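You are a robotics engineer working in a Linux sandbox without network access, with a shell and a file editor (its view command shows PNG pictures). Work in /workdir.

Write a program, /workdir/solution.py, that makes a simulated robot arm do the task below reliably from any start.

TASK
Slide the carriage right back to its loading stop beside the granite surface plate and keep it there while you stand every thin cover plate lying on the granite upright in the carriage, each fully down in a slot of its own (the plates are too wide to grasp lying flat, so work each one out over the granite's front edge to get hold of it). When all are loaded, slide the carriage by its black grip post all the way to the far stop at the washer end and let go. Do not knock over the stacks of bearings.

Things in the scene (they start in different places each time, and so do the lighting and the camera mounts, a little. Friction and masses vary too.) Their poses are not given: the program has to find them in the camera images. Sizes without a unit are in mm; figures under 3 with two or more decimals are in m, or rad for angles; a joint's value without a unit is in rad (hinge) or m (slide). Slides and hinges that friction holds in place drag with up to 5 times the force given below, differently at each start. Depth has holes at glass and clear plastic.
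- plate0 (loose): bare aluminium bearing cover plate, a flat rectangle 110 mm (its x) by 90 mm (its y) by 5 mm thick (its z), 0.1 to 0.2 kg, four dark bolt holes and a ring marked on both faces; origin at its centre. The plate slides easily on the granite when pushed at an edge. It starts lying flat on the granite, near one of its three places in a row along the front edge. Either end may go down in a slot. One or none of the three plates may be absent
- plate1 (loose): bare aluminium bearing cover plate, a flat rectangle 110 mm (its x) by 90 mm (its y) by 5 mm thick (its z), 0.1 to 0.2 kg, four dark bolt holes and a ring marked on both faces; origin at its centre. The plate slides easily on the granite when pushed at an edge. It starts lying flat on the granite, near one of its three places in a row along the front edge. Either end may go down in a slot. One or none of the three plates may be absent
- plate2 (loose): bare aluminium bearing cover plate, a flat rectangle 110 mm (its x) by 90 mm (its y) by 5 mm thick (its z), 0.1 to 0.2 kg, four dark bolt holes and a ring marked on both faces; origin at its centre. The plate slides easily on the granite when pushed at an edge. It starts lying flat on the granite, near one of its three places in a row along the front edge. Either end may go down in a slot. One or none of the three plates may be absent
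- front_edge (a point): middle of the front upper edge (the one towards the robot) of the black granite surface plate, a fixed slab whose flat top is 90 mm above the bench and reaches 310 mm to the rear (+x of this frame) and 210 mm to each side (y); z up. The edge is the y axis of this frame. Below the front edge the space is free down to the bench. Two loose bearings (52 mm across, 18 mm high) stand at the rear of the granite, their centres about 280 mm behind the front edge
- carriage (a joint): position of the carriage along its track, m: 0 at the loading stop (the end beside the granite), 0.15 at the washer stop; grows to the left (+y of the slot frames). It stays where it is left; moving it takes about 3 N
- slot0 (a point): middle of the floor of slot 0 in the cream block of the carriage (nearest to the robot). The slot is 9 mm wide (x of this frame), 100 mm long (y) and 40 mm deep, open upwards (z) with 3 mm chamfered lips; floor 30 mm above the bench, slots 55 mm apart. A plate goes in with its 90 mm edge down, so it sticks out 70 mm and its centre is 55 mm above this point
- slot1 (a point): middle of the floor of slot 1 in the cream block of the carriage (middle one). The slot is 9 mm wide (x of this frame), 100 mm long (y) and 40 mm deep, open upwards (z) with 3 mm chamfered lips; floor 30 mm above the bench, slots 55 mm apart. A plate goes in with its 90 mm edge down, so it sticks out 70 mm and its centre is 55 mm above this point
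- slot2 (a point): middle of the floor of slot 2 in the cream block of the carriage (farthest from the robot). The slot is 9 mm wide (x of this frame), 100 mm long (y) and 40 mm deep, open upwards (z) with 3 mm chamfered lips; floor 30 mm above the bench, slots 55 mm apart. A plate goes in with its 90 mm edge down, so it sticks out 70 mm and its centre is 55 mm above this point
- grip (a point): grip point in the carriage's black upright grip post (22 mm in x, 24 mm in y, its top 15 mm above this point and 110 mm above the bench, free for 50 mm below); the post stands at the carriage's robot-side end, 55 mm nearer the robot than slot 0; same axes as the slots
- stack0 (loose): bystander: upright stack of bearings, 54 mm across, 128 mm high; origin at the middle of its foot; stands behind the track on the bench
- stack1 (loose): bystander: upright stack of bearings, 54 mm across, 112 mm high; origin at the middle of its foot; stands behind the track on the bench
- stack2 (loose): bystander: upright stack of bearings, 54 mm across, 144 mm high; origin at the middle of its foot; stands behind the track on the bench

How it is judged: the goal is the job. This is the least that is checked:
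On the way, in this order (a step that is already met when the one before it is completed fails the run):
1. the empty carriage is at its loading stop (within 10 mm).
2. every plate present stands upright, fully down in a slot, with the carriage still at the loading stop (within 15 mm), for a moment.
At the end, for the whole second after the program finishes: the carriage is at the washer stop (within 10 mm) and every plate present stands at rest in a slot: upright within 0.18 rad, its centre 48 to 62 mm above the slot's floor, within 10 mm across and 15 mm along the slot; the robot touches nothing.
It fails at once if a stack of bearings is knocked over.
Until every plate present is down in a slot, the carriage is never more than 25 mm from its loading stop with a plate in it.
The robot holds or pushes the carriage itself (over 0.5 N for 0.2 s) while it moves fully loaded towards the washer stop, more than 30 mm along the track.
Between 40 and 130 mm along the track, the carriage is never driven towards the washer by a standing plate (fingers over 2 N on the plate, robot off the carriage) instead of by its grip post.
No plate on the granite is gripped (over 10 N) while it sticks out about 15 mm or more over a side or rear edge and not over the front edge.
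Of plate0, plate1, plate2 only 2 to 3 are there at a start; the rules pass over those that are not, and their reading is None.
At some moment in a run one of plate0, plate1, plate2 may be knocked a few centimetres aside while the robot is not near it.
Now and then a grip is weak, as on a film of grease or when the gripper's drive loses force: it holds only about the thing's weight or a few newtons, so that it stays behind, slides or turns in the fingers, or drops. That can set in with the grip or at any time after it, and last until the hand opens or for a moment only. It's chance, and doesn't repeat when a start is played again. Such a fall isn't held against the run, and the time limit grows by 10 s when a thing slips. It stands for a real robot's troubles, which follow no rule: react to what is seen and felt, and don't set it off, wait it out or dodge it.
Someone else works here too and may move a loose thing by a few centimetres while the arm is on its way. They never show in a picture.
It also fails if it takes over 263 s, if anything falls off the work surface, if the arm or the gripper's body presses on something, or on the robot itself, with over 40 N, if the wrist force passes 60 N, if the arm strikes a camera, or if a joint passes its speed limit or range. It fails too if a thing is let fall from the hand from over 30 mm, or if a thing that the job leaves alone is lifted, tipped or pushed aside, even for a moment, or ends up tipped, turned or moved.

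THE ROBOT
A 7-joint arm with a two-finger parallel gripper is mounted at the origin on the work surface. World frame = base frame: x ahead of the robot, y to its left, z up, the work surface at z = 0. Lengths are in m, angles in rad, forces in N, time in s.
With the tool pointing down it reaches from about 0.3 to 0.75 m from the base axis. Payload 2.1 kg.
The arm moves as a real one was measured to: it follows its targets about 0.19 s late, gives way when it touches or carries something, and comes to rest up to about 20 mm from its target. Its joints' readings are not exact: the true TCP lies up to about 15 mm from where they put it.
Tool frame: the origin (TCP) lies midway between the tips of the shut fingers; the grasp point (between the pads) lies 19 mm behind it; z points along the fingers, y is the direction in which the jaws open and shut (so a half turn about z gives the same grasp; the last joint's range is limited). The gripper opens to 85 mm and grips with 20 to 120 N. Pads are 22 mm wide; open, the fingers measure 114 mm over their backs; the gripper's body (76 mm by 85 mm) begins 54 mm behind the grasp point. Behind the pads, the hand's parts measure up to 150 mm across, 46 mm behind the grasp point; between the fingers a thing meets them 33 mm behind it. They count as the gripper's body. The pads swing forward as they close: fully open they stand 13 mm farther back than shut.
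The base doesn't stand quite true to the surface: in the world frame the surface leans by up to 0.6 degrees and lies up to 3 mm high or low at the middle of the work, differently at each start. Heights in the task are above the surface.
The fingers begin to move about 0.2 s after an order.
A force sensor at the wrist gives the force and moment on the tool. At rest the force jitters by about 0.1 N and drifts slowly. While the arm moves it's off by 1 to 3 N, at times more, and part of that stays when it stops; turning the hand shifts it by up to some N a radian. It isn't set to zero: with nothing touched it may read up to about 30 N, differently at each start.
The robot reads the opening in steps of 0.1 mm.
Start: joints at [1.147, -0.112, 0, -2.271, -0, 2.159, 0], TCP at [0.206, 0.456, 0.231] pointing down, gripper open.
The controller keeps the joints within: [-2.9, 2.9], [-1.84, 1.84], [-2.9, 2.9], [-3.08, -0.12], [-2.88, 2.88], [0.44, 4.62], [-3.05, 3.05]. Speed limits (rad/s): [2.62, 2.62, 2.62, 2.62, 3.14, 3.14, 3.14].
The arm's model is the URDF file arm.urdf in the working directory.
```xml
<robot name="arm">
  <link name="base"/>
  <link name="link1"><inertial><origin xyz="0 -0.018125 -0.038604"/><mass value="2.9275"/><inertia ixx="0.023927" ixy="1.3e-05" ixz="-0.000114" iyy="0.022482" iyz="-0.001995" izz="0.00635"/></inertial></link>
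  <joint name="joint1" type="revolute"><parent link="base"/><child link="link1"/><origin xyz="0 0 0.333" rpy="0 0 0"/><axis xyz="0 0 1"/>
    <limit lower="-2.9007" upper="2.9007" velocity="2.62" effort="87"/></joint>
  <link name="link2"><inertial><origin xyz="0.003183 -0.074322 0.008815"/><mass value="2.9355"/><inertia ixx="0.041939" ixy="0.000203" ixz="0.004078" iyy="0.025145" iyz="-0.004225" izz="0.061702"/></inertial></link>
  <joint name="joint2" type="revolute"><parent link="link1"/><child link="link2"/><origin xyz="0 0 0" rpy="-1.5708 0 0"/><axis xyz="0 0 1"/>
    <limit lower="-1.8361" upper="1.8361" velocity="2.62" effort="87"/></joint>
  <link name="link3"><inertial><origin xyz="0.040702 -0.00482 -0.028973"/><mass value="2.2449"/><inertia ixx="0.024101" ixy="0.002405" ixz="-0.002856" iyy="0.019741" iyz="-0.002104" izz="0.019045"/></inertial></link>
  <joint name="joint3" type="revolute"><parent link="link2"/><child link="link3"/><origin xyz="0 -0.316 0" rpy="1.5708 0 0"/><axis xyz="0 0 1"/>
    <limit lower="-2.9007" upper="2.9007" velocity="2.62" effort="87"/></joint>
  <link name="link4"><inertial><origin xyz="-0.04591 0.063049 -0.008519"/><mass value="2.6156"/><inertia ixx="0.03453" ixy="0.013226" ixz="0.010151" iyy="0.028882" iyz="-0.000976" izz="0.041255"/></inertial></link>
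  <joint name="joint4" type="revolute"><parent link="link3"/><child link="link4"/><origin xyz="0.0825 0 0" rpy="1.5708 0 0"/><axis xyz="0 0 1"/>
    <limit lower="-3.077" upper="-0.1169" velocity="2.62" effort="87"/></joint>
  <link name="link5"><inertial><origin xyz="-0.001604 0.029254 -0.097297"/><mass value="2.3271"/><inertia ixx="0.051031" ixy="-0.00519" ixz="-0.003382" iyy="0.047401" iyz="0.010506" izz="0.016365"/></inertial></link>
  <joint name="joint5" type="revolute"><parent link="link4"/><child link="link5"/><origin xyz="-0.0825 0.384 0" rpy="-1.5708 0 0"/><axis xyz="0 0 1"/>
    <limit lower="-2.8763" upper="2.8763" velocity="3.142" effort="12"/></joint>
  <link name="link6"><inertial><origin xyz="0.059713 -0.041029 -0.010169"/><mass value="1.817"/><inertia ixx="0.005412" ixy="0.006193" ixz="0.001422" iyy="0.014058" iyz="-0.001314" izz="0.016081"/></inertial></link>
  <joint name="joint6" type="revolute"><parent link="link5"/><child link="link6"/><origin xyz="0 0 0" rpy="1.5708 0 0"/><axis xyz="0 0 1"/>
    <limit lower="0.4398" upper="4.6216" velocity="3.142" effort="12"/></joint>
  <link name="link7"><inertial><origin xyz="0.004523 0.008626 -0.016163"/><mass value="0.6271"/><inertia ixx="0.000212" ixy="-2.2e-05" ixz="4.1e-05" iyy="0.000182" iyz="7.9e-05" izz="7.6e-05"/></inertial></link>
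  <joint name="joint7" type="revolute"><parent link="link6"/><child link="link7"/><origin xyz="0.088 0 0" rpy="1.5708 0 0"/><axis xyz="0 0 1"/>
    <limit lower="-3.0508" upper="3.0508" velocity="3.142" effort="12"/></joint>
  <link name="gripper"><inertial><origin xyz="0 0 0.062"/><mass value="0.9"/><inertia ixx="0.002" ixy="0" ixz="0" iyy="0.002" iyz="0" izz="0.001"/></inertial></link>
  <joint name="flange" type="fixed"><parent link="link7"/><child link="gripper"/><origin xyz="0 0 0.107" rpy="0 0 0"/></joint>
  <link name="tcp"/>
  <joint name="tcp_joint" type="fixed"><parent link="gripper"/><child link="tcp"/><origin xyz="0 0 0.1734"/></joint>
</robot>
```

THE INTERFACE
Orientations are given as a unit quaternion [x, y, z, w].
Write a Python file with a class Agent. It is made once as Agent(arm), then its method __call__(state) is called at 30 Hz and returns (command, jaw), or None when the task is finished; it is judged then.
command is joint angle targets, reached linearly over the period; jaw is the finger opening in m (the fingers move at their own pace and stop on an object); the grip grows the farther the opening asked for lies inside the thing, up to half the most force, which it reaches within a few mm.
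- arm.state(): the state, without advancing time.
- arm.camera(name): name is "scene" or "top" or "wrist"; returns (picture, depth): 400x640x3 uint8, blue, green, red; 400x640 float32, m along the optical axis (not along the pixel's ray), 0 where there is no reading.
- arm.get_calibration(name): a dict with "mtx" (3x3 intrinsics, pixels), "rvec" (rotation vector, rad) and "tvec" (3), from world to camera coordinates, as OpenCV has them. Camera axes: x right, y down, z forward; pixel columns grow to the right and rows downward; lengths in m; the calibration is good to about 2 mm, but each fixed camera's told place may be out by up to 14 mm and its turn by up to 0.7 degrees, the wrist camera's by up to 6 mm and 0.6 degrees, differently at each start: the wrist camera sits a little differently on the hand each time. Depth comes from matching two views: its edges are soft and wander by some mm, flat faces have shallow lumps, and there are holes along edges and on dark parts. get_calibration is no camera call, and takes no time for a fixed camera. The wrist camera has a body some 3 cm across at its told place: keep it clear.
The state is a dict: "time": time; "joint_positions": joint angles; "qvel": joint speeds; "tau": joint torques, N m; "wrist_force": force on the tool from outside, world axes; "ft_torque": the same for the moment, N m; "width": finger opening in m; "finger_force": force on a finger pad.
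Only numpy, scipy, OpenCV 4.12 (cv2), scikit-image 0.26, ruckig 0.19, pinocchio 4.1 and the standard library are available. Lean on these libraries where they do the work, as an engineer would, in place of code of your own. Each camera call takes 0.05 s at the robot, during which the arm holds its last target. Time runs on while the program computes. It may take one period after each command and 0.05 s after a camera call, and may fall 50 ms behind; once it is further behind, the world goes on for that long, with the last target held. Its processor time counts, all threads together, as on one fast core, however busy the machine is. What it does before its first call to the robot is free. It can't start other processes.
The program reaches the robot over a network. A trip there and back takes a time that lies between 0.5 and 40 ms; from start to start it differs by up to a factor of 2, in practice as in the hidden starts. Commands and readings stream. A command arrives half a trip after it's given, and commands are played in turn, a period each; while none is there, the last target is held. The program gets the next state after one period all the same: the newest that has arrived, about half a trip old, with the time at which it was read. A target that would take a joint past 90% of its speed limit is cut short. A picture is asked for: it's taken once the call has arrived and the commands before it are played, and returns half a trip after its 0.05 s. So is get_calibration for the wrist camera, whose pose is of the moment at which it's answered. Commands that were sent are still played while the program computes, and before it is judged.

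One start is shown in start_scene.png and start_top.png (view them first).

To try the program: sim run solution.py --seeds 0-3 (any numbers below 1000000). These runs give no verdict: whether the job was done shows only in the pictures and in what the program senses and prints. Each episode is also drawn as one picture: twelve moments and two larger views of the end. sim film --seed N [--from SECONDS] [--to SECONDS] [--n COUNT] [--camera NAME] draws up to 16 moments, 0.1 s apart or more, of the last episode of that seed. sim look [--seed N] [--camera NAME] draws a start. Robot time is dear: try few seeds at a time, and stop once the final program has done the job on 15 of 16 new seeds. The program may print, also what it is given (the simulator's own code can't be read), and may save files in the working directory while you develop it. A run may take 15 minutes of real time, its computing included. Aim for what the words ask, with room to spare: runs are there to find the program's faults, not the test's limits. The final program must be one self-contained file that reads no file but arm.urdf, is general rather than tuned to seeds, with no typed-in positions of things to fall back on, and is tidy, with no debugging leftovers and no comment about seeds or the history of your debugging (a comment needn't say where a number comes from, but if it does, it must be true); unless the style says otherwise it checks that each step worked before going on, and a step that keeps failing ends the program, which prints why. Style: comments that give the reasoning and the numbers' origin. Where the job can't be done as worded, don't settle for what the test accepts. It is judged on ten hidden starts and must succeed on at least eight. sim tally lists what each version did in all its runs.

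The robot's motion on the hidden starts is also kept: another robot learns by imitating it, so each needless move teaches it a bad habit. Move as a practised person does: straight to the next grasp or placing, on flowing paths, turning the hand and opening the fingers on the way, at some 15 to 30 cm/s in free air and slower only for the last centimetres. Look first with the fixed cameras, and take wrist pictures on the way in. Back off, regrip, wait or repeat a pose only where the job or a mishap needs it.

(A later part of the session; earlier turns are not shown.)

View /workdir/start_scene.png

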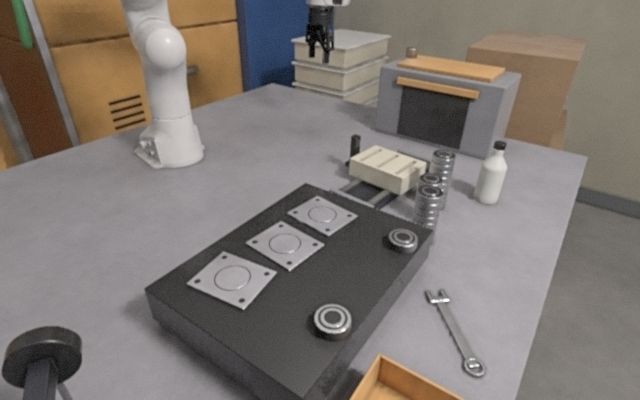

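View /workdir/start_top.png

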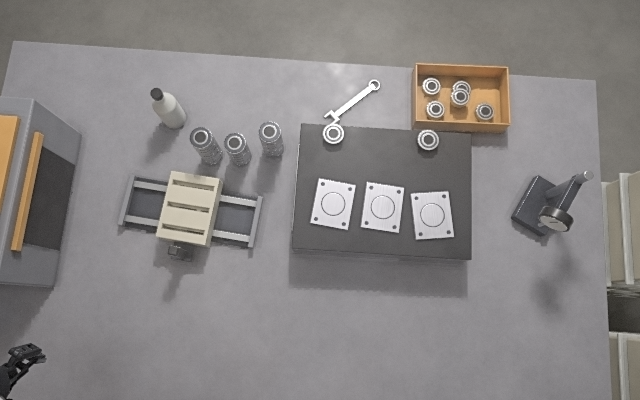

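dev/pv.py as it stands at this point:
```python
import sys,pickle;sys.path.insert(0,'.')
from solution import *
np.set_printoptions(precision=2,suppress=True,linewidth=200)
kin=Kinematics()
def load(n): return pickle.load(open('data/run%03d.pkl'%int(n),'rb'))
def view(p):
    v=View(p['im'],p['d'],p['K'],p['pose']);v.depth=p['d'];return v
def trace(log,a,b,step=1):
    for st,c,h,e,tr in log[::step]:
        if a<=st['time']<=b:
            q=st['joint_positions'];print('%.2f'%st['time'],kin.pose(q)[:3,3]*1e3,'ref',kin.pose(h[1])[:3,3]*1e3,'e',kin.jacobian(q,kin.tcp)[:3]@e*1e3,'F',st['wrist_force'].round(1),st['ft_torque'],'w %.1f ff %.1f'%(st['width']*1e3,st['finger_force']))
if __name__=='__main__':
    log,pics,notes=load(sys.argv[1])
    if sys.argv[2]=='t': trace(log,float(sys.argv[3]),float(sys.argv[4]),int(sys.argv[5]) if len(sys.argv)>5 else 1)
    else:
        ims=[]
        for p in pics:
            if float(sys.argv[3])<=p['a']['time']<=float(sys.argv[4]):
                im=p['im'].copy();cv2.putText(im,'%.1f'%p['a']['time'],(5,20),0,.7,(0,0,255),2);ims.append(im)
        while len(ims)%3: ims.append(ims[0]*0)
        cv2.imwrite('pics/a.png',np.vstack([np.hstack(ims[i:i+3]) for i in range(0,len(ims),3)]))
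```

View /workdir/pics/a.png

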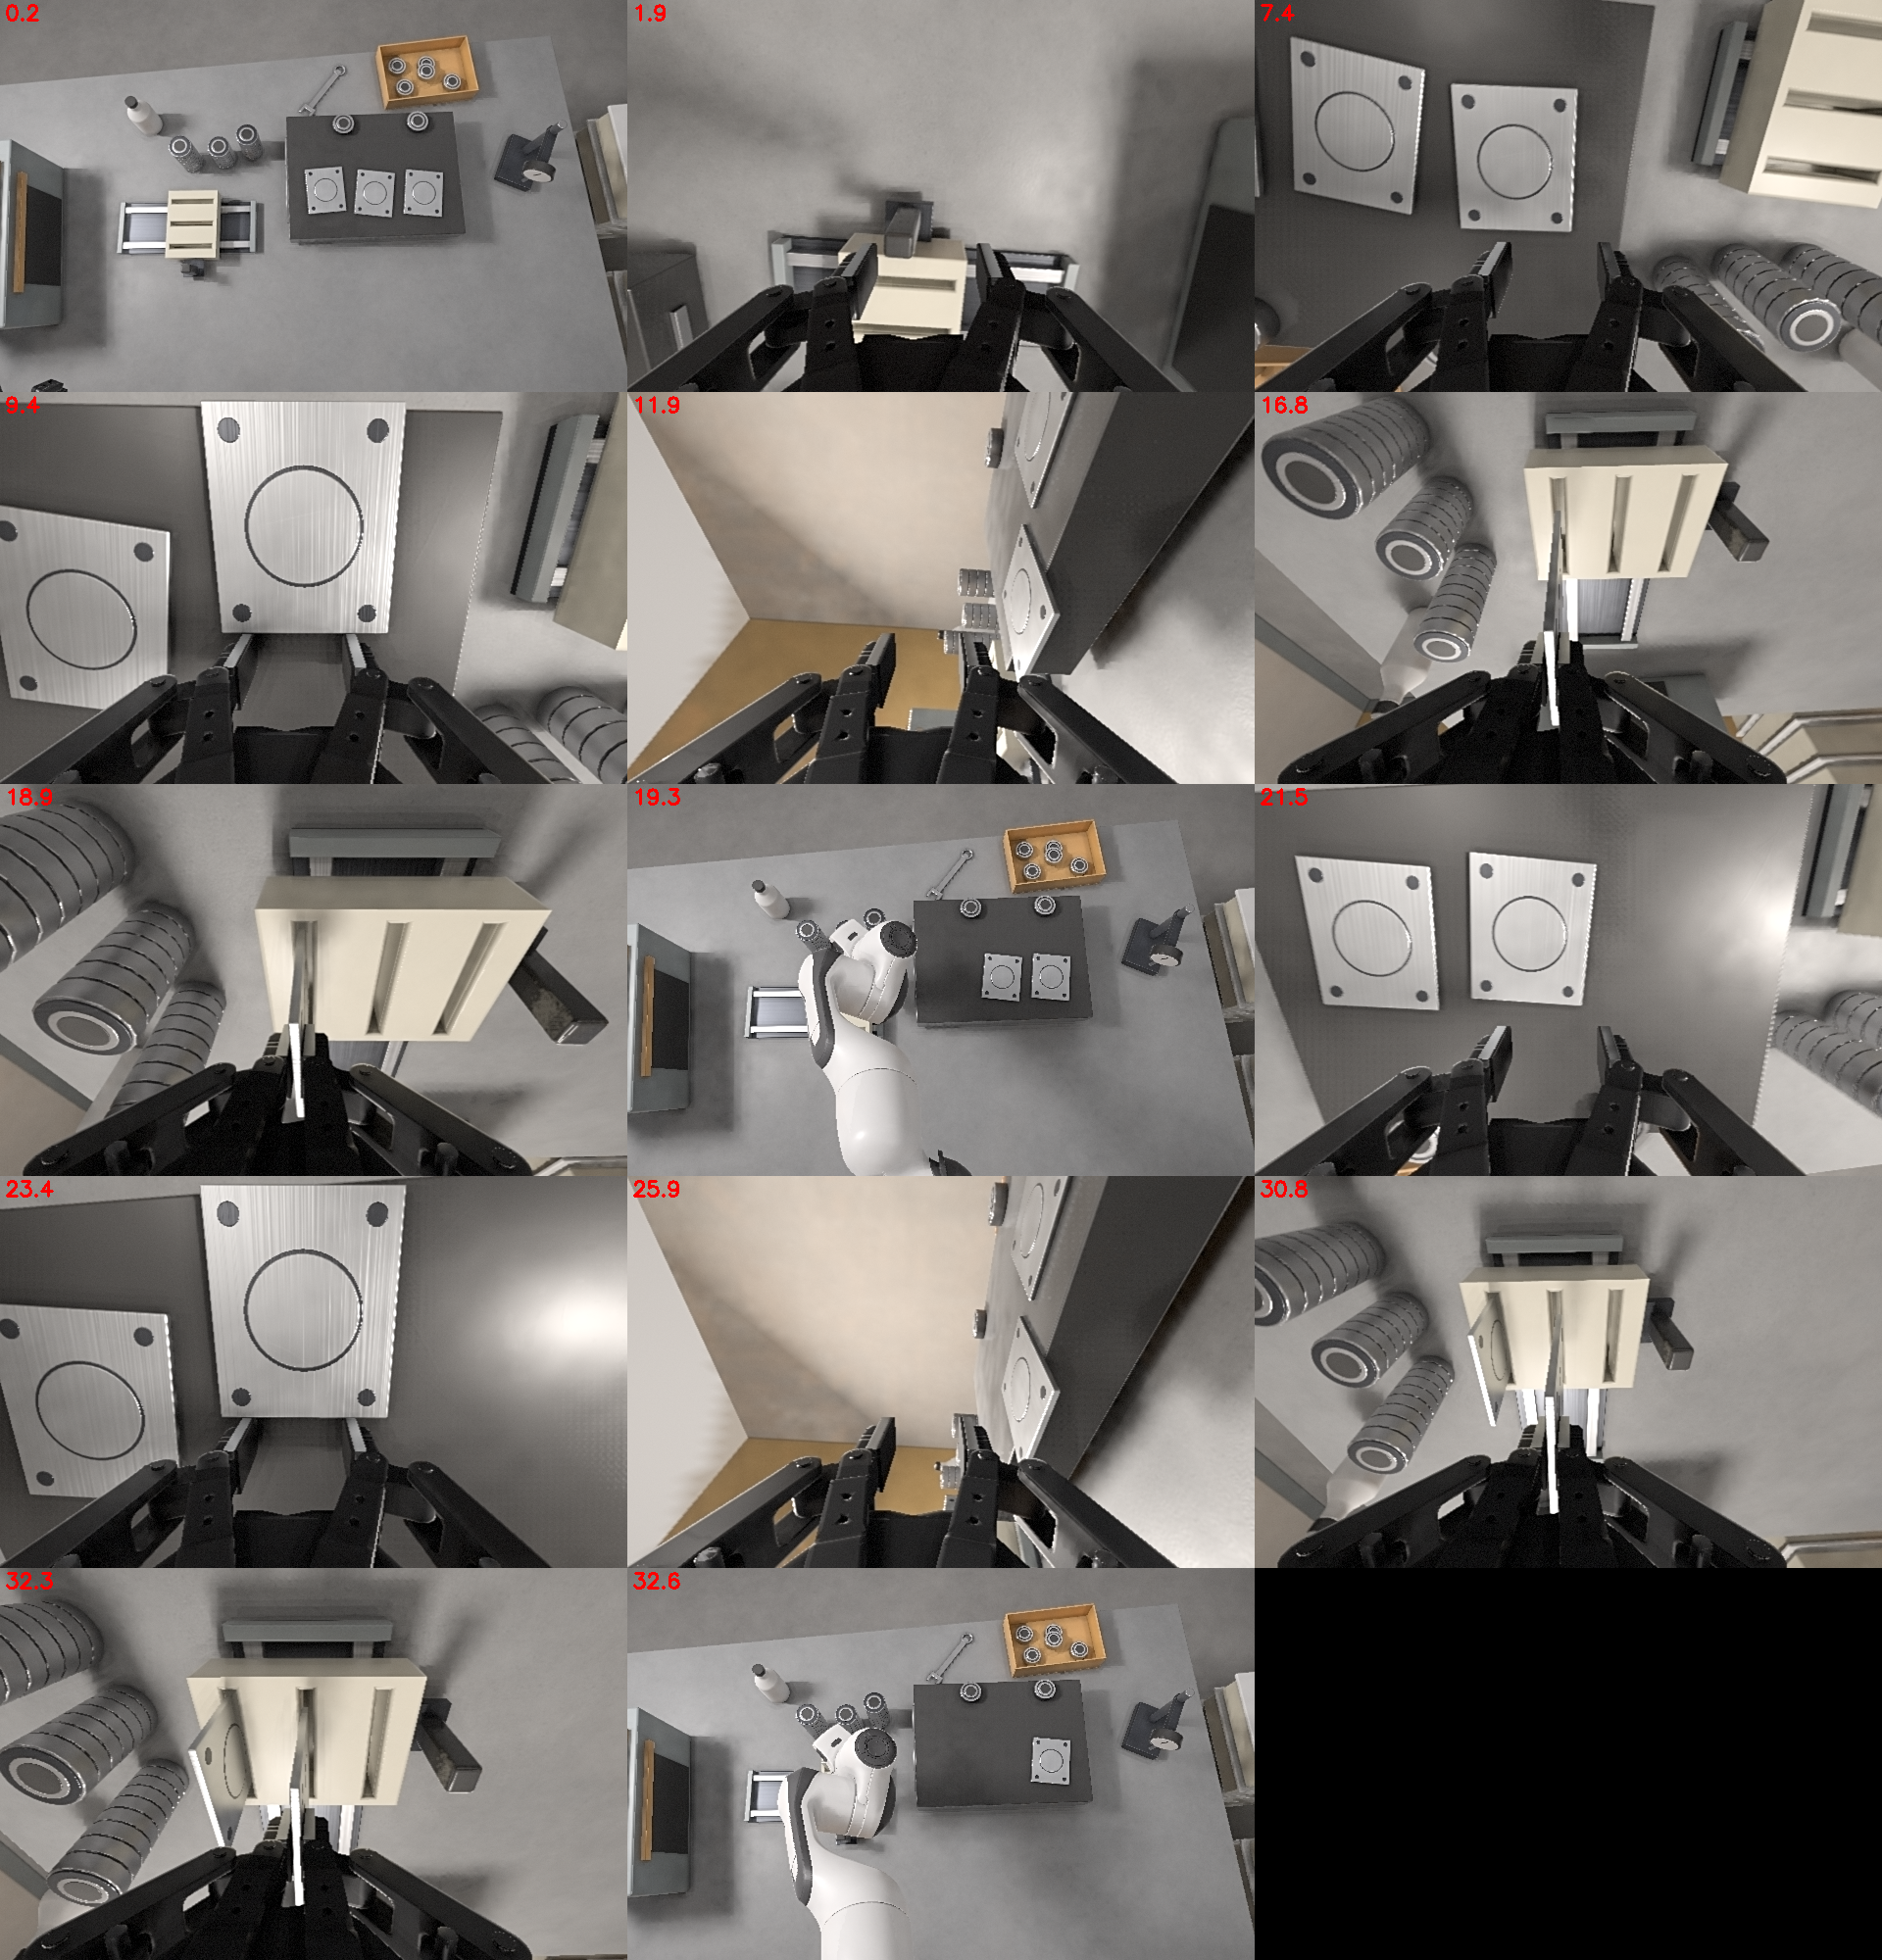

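```bash
cd /workdir; cat > dev/h.py <<'E'
from pv import *
log,pics,notes=load(0)
helds=[w[-1] for t,w in notes if w[0]=='grasped'];blocks=[w[-1] for t,w in notes if w[0]=='block']
ps=[p for p in pics if p['k']=='wrist' and any(abs(p['a']['time']-t)<.2 for t in(16.8,18.9,30.8,32.3,44.9,46.8))]
ims=[];crops=[]
for i,p in enumerate(ps):
    v=view(p);T=p['pose']@np.linalg.inv(p['mount']);P=T@helds[i//2]@shift(z=-.0025)
    pts=v.cloud(P,1);pts=pts[abs(pts[:,2])<.004]
    im=np.zeros((600,600,3),'u1');cv2.rectangle(im,(300-180,300-220),(300+180,300+220),(0,0,160))
    for x,y,z in pts: cv2.circle(im,(int(300+y*4000),int(300+x*4000)),1,(255,255,255) if abs(z)<.0015 else (0,160,0),-1)
    ims.append(im)
    b=refit_block(v,blocks[i//2]);print(b is not None and (b[:3,3]*1e3,relative(b,P)[:3,3]*1e3))
    c=cv2.resize(p['im'][60:360,245:345],None,fx=3,fy=3,interpolation=cv2.INTER_CUBIC)
    for z in(-.0025,.0025):
        u,w=v.project(transform(P,np.array([[-.055,.045,z],[-.055,-.045,z],[.055,-.045,z],[.055,.045,z]])))
        for a,b_ in zip(u,w): cv2.circle(c,(int((a-245)*3+1.5),int((b_-60)*3+1.5)),2,(0,0,255),-1)
    crops.append(c)
cv2.imwrite('pics/a.png',np.vstack([np.hstack(ims[0::2]),np.hstack(ims[1::2]),np.hstack(crops)]))
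print(pics[1]['mount'][:3,3]*1e3)
E
python dev/h.py
```

View /workdir/pics/a.png

```text
(array([575.35, 139.75,  71.17]), array([ 56.06,  -6.46, 111.82]))
(array([574.57, 142.68,  71.74]), array([57.17, -1.41, 19.13]))
(array([576.13, 141.22,  72.48]), array([ -2.59, -13.42, 106.08]))
(array([575.69, 143.13,  72.67]), array([ 2.18, -1.07, 53.69]))
(array([576.05, 142.66,  73.14]), array([-58.48, -14.18, 106.65]))
(array([576.  , 145.21,  73.19]), array([-54.57,  -2.03,  19.87]))
[ -74.07   -8.49 -141.59]
```

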